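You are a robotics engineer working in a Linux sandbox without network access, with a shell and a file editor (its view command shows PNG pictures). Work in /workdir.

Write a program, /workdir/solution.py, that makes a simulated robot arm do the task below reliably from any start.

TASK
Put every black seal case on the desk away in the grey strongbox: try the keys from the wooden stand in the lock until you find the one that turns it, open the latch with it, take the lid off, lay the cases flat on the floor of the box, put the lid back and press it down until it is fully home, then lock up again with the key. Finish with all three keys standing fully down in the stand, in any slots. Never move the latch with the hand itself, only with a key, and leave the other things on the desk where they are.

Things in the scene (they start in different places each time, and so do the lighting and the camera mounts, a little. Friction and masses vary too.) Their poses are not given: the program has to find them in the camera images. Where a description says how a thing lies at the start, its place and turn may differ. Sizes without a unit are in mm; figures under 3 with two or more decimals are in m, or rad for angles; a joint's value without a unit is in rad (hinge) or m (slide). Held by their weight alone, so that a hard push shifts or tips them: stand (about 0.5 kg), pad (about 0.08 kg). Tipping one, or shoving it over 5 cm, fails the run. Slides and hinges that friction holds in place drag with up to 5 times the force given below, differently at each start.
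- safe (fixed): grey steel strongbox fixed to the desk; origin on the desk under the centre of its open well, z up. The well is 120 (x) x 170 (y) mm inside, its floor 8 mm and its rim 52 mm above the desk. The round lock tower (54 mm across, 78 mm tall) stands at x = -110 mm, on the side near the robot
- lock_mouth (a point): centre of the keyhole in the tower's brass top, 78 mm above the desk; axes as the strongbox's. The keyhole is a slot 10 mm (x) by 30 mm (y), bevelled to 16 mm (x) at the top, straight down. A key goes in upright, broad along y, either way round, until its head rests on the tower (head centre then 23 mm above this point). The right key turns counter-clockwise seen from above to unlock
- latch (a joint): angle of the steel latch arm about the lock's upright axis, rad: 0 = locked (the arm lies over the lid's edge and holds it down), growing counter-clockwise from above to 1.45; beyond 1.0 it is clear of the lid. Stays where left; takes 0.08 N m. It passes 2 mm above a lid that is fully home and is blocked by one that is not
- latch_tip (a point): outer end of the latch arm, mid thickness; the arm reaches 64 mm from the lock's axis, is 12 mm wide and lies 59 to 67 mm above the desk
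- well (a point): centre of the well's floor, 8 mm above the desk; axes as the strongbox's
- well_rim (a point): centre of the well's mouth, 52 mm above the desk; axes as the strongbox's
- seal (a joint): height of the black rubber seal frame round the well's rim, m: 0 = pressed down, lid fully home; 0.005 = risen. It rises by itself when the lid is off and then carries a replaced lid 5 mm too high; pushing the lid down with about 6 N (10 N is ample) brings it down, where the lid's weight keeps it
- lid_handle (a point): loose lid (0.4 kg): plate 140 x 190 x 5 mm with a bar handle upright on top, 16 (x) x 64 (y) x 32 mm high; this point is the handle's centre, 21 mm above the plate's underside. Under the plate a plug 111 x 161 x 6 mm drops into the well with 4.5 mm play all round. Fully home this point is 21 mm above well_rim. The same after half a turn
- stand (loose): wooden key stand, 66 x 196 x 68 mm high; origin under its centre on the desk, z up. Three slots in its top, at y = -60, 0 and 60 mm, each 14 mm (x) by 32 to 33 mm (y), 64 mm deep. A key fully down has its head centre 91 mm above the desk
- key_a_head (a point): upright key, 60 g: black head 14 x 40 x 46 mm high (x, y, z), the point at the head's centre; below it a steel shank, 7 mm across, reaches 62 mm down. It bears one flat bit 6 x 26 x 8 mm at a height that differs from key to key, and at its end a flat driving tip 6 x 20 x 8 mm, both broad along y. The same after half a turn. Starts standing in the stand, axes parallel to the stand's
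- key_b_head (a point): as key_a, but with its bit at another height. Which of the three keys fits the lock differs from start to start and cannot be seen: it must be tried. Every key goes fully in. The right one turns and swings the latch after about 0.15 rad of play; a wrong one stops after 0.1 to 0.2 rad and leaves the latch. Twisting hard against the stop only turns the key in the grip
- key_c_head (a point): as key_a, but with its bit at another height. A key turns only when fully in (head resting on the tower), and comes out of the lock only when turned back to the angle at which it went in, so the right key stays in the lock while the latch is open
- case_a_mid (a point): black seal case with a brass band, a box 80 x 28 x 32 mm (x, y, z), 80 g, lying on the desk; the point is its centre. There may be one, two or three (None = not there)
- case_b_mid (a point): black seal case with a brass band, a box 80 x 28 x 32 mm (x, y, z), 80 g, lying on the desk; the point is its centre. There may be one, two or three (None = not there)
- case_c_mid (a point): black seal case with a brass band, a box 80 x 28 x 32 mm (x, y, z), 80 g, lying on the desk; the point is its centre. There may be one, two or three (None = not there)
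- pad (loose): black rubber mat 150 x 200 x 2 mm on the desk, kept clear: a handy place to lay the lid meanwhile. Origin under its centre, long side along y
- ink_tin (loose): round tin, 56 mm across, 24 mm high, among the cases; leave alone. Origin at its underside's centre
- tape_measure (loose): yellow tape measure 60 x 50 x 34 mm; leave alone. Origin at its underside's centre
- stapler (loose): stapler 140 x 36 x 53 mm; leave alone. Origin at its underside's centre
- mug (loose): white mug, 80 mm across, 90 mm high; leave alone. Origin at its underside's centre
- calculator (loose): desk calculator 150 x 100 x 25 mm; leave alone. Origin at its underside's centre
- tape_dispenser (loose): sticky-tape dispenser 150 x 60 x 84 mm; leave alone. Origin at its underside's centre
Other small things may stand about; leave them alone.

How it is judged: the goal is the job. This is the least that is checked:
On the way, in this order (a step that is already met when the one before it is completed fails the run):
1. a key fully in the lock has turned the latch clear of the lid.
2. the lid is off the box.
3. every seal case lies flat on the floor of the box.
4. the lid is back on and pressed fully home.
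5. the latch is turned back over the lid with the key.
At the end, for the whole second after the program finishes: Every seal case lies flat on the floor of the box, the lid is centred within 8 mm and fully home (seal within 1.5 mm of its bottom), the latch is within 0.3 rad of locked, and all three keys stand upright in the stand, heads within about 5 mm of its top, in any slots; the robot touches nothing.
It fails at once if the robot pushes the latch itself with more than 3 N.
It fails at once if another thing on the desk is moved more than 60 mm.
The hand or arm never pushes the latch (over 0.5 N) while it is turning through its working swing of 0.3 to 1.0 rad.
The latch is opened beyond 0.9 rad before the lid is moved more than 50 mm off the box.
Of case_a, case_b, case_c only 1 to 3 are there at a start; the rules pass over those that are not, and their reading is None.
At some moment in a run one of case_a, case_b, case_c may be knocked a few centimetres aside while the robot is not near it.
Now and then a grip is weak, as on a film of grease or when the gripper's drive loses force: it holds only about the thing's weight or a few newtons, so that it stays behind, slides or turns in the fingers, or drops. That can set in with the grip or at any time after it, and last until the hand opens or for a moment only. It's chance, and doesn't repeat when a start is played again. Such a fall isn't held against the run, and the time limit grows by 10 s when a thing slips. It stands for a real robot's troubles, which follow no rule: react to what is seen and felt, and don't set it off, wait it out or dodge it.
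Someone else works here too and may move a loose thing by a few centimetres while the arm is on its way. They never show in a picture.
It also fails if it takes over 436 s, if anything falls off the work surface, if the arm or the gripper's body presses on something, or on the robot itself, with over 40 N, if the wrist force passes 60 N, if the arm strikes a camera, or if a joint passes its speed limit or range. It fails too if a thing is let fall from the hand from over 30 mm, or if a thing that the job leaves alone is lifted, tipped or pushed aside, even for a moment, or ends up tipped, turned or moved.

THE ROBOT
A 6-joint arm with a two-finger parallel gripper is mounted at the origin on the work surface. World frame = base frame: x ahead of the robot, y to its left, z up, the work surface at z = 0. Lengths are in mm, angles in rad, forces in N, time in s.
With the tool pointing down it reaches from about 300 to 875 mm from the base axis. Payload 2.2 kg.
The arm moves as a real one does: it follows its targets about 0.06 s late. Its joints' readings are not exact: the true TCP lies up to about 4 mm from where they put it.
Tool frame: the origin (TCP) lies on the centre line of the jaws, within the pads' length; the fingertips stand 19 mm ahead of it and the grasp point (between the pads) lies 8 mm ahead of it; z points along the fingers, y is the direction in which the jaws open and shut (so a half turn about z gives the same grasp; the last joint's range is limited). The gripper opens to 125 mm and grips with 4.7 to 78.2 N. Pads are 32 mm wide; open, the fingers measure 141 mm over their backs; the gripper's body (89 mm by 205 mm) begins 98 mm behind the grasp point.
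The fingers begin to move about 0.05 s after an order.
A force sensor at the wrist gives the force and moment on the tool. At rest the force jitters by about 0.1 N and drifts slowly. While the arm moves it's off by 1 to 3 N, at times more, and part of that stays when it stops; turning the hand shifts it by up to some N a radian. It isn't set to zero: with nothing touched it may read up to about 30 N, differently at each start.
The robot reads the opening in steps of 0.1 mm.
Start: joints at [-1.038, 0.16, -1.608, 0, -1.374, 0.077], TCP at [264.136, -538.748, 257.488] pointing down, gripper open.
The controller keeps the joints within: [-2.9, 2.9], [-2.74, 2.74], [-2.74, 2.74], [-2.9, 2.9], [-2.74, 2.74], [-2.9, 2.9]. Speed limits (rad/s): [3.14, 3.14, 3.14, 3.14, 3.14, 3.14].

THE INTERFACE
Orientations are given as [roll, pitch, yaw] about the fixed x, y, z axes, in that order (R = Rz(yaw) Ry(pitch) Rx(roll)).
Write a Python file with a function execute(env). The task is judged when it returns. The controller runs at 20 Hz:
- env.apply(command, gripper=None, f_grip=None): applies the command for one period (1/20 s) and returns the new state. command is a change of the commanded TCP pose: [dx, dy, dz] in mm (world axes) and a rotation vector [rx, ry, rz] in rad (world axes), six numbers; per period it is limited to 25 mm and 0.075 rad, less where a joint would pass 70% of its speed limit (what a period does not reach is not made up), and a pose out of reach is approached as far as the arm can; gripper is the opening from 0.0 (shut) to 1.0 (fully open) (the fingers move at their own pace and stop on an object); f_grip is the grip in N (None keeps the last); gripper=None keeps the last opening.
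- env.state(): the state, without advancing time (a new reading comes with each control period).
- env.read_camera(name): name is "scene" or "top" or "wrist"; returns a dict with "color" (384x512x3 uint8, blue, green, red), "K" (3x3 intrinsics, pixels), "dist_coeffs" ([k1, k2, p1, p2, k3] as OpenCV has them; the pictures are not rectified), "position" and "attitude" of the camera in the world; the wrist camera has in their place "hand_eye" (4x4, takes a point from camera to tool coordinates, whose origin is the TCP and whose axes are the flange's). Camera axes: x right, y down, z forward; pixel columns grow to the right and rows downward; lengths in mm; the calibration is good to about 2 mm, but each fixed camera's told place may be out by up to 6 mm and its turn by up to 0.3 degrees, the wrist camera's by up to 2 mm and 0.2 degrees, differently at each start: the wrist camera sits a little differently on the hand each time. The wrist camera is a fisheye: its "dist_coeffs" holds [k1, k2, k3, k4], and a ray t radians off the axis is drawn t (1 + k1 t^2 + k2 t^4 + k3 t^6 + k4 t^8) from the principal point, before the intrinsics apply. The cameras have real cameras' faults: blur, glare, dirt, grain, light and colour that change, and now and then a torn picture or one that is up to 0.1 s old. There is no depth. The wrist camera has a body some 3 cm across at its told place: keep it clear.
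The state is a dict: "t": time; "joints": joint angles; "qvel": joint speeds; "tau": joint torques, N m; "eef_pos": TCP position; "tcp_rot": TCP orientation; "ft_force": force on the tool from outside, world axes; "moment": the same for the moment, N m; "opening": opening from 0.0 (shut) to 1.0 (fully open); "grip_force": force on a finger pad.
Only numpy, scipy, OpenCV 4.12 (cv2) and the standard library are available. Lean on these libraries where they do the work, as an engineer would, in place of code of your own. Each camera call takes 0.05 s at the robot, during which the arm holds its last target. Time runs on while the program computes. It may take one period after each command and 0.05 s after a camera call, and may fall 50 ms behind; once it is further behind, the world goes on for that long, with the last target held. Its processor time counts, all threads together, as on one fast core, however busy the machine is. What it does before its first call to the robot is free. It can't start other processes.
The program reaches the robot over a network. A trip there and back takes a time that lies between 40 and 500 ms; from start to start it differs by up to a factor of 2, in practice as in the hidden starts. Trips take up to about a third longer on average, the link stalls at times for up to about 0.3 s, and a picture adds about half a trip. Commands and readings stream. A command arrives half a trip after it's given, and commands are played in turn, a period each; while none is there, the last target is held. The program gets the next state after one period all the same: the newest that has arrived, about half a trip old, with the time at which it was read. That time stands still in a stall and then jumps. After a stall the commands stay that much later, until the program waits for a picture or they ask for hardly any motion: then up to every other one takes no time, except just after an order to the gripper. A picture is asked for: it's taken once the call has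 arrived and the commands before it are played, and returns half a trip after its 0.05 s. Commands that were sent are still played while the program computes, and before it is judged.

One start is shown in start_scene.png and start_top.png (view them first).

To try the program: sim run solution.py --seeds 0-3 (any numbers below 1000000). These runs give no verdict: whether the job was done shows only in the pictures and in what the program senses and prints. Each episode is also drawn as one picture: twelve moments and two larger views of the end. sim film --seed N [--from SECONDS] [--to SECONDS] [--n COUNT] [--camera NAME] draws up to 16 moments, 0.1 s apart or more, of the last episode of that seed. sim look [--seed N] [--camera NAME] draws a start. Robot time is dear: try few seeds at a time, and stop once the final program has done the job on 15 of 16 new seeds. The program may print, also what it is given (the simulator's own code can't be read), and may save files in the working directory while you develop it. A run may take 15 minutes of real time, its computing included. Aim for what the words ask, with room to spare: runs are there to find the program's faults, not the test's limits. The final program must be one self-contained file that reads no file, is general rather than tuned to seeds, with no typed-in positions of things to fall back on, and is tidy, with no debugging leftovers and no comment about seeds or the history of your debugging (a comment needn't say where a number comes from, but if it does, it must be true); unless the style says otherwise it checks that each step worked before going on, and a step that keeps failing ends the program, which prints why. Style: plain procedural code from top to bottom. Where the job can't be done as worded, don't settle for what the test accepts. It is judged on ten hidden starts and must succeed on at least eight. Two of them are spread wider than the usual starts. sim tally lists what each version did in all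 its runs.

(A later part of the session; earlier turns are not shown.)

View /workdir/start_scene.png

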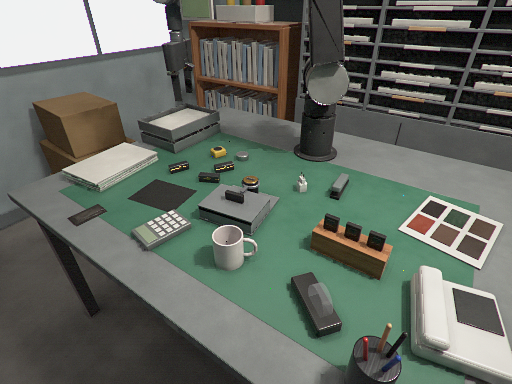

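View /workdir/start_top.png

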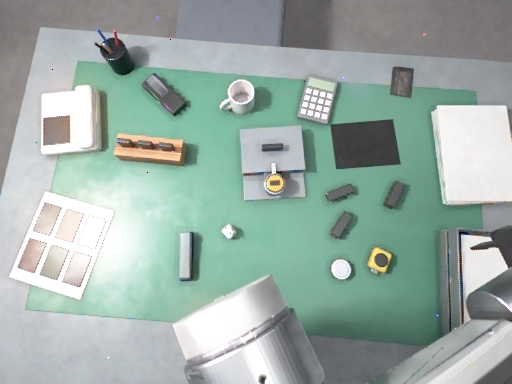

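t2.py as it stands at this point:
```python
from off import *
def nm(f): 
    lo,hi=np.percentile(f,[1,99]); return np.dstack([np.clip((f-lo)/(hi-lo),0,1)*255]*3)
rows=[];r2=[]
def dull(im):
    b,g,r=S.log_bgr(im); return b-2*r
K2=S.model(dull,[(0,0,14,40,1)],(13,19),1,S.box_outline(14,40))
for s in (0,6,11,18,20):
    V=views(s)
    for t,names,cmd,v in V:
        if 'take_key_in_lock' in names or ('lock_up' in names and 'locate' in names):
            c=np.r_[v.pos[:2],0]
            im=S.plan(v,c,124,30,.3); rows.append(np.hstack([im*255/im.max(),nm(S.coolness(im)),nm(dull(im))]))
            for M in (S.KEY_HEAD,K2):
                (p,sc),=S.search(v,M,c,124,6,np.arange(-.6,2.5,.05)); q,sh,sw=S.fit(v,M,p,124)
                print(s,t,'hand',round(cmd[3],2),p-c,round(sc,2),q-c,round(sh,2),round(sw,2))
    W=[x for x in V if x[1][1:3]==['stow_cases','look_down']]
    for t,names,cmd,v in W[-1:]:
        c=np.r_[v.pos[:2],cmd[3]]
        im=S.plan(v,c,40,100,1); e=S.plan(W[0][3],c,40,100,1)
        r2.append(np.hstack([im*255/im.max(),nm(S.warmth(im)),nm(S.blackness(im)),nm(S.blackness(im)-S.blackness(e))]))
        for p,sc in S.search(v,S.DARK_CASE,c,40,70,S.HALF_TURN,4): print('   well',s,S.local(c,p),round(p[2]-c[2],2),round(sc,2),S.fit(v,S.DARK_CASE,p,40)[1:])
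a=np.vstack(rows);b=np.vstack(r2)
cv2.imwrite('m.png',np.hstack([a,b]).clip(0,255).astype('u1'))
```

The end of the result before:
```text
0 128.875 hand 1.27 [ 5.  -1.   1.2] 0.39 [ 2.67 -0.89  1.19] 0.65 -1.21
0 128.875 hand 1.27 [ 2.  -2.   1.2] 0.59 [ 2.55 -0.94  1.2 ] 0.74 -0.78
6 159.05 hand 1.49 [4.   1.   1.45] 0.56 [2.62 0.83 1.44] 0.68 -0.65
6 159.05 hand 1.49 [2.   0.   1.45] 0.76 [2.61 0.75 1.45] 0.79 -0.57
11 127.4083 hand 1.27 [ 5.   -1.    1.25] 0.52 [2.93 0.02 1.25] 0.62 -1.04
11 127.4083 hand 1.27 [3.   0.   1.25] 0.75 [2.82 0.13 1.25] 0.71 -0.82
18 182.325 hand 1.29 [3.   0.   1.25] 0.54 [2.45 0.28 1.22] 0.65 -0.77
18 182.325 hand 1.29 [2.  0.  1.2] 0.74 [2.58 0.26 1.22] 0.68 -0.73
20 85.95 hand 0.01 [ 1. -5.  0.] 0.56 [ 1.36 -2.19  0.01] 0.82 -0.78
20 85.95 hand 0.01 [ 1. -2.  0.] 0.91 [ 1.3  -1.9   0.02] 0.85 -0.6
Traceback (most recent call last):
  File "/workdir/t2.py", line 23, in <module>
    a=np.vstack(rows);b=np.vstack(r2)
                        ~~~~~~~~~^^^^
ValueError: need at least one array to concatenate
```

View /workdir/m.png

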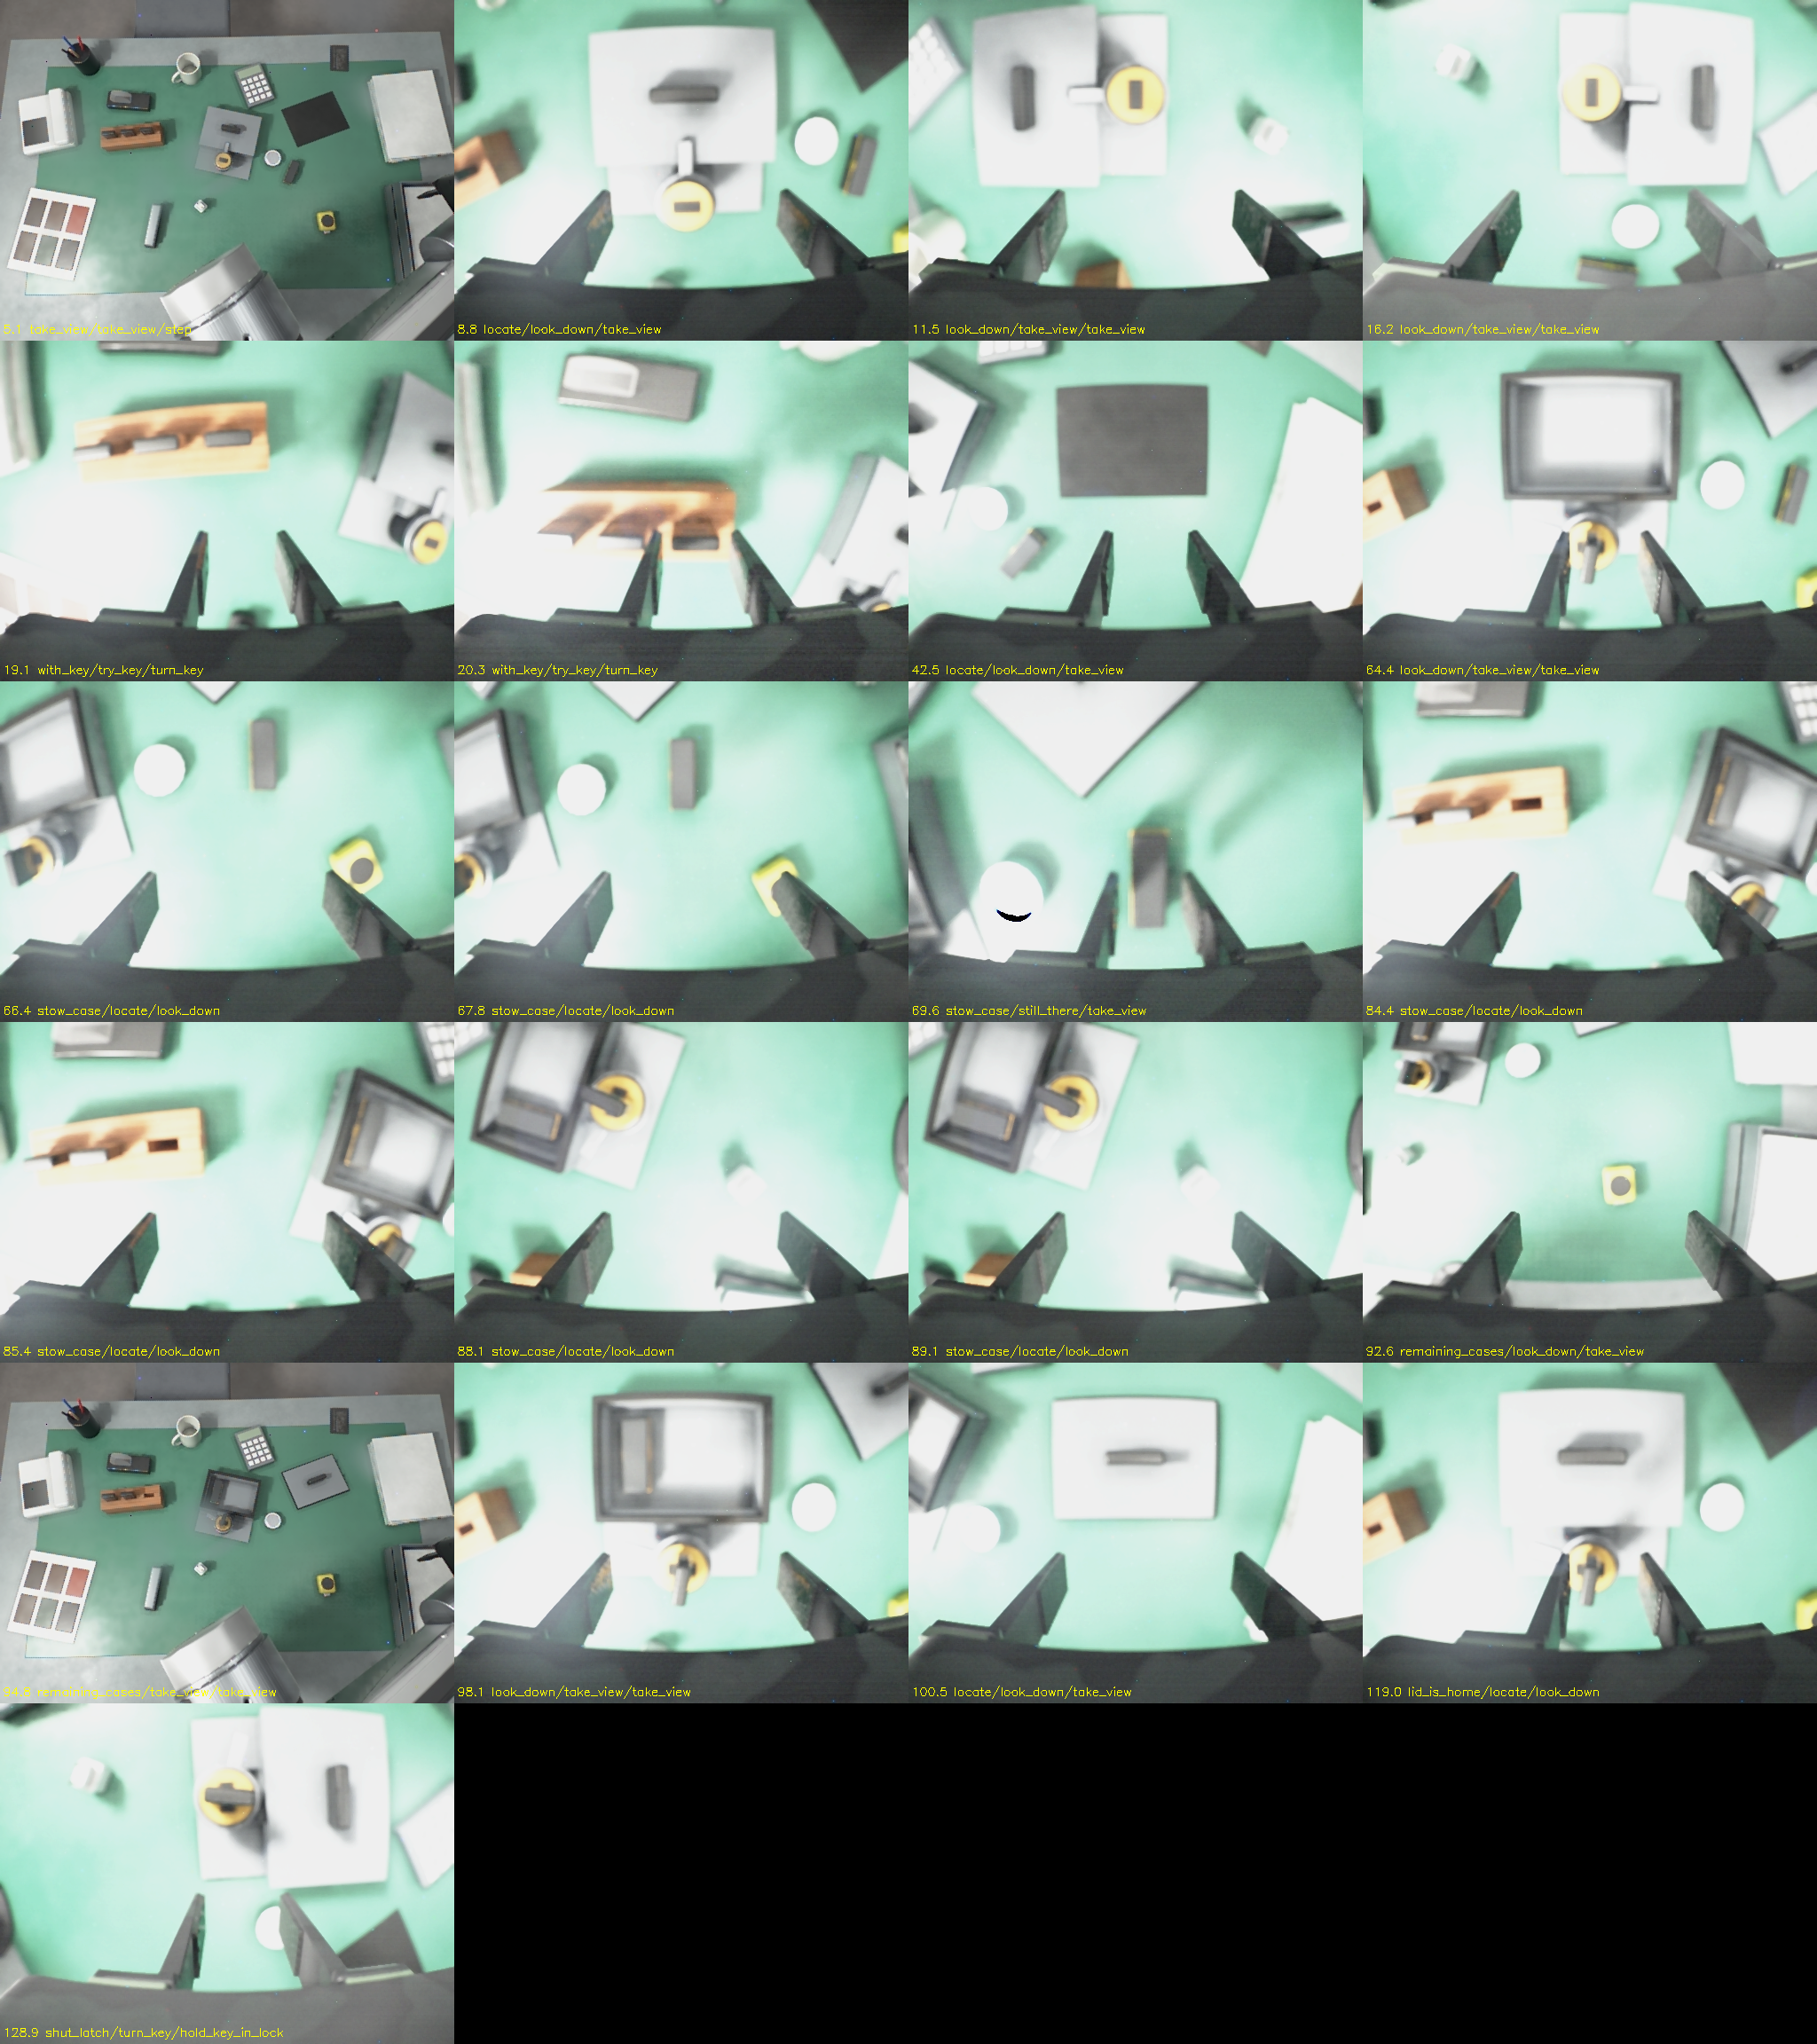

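```bash
cd /workdir; sed -i "s/x\[1\]\[1:3\]==\['stow_cases','look_down'\]/'stow_cases' in x[1] and x[1][x[1].index('stow_cases')+1]=='look_down'/; s/^cv2.imwrite.*/cv2.imwrite('m.png',b.clip(0,255).astype('u1'))/" t2.py; python3 t2.py | grep well
```

View /workdir/m.png

```text
   well 0 [12.75 31.96] -0.03 0.68 (np.float64(0.6714285714285714), np.float64(-2.529811026890104))
   well 0 [41.96 55.6 ] 1.37 0.57 (np.float64(0.5142857142857142), np.float64(-1.8871642594121716))
   well 0 [-67.98 -16.69] 1.77 0.51 (np.float64(0.5), np.float64(0.1423517710855491))
   well 0 [-31.85  37.49] -0.23 0.5 (np.float64(0.5571428571428572), np.float64(-2.2965885486576023))
   well 6 [ 59.28 -18.26] 1.59 0.65 (np.float64(0.7285714285714285), np.float64(-2.336573355842272))
   well 6 [59.11 15.8 ] 1.59 0.64 (np.float64(0.7142857142857143), np.float64(-2.417596138329624))
   well 6 [-69.86  -4.46] -1.41 0.57 (np.float64(0.45714285714285713), np.float64(-1.0296150807977282))
   well 6 [ -9.43 -40.68] -0.01 0.52 (np.float64(0.5285714285714286), np.float64(-1.4894042410531427))
   well 11 [-45.52  52.87] -1.24 0.53 (np.float64(0.42857142857142855), np.float64(-0.41915228636232515))
   well 11 [31.65 56.91] -0.04 0.52 (np.float64(0.7142857142857143), np.float64(2.028611472120266))
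   well 11 [-69.3    6.07] -1.34 0.5 (np.float64(0.4), np.float64(0.7715063499374442))
   well 11 [57.61 34.32] 1.66 0.48 (np.float64(0.5285714285714286), np.float64(-0.34939038231507247))
   well 18 [ 57.56 -20.36] 1.54 0.71 (np.float64(0.7714285714285715), np.float64(-1.4830540912684136))
   well 18 [-9.36 -4.06] -0.16 0.68 (np.float64(0.6285714285714286), np.float64(0.8072790624164317))
   well 18 [-11.91  64.95] 0.74 0.44 (np.float64(0.4857142857142857), np.float64(-1.656493925748522))
   well 18 [-27.81  24.71] 1.54 0.44 (np.float64(0.4714285714285714), np.float64(0.8881581380828882))
   well 20 [-67.9   8.8] -1.28 0.58 (np.float64(0.37142857142857144), np.float64(-1.0628644472645492))
   well 20 [60.42 35.29] -1.48 0.49 (np.float64(0.7), np.float64(-0.39592858973975703))
   well 20 [ 67.83 -14.8 ] -1.38 0.46 (np.float64(0.45714285714285713), np.float64(-0.5427222534094424))
   well 20 [-50.25 -21.41] 1.32 0.4 (np.float64(0.5428571428571428), np.float64(2.277738809370965))
/workdir/t2.py:3: RuntimeWarning: invalid value encountered in divide
  lo,hi=np.percentile(f,[1,99]); return np.dstack([np.clip((f-lo)/(hi-lo),0,1)*255]*3)
/workdir/t2.py:24: RuntimeWarning: invalid value encountered in cast
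  cv2.imwrite('m.png',b.clip(0,255).astype('u1'))
```

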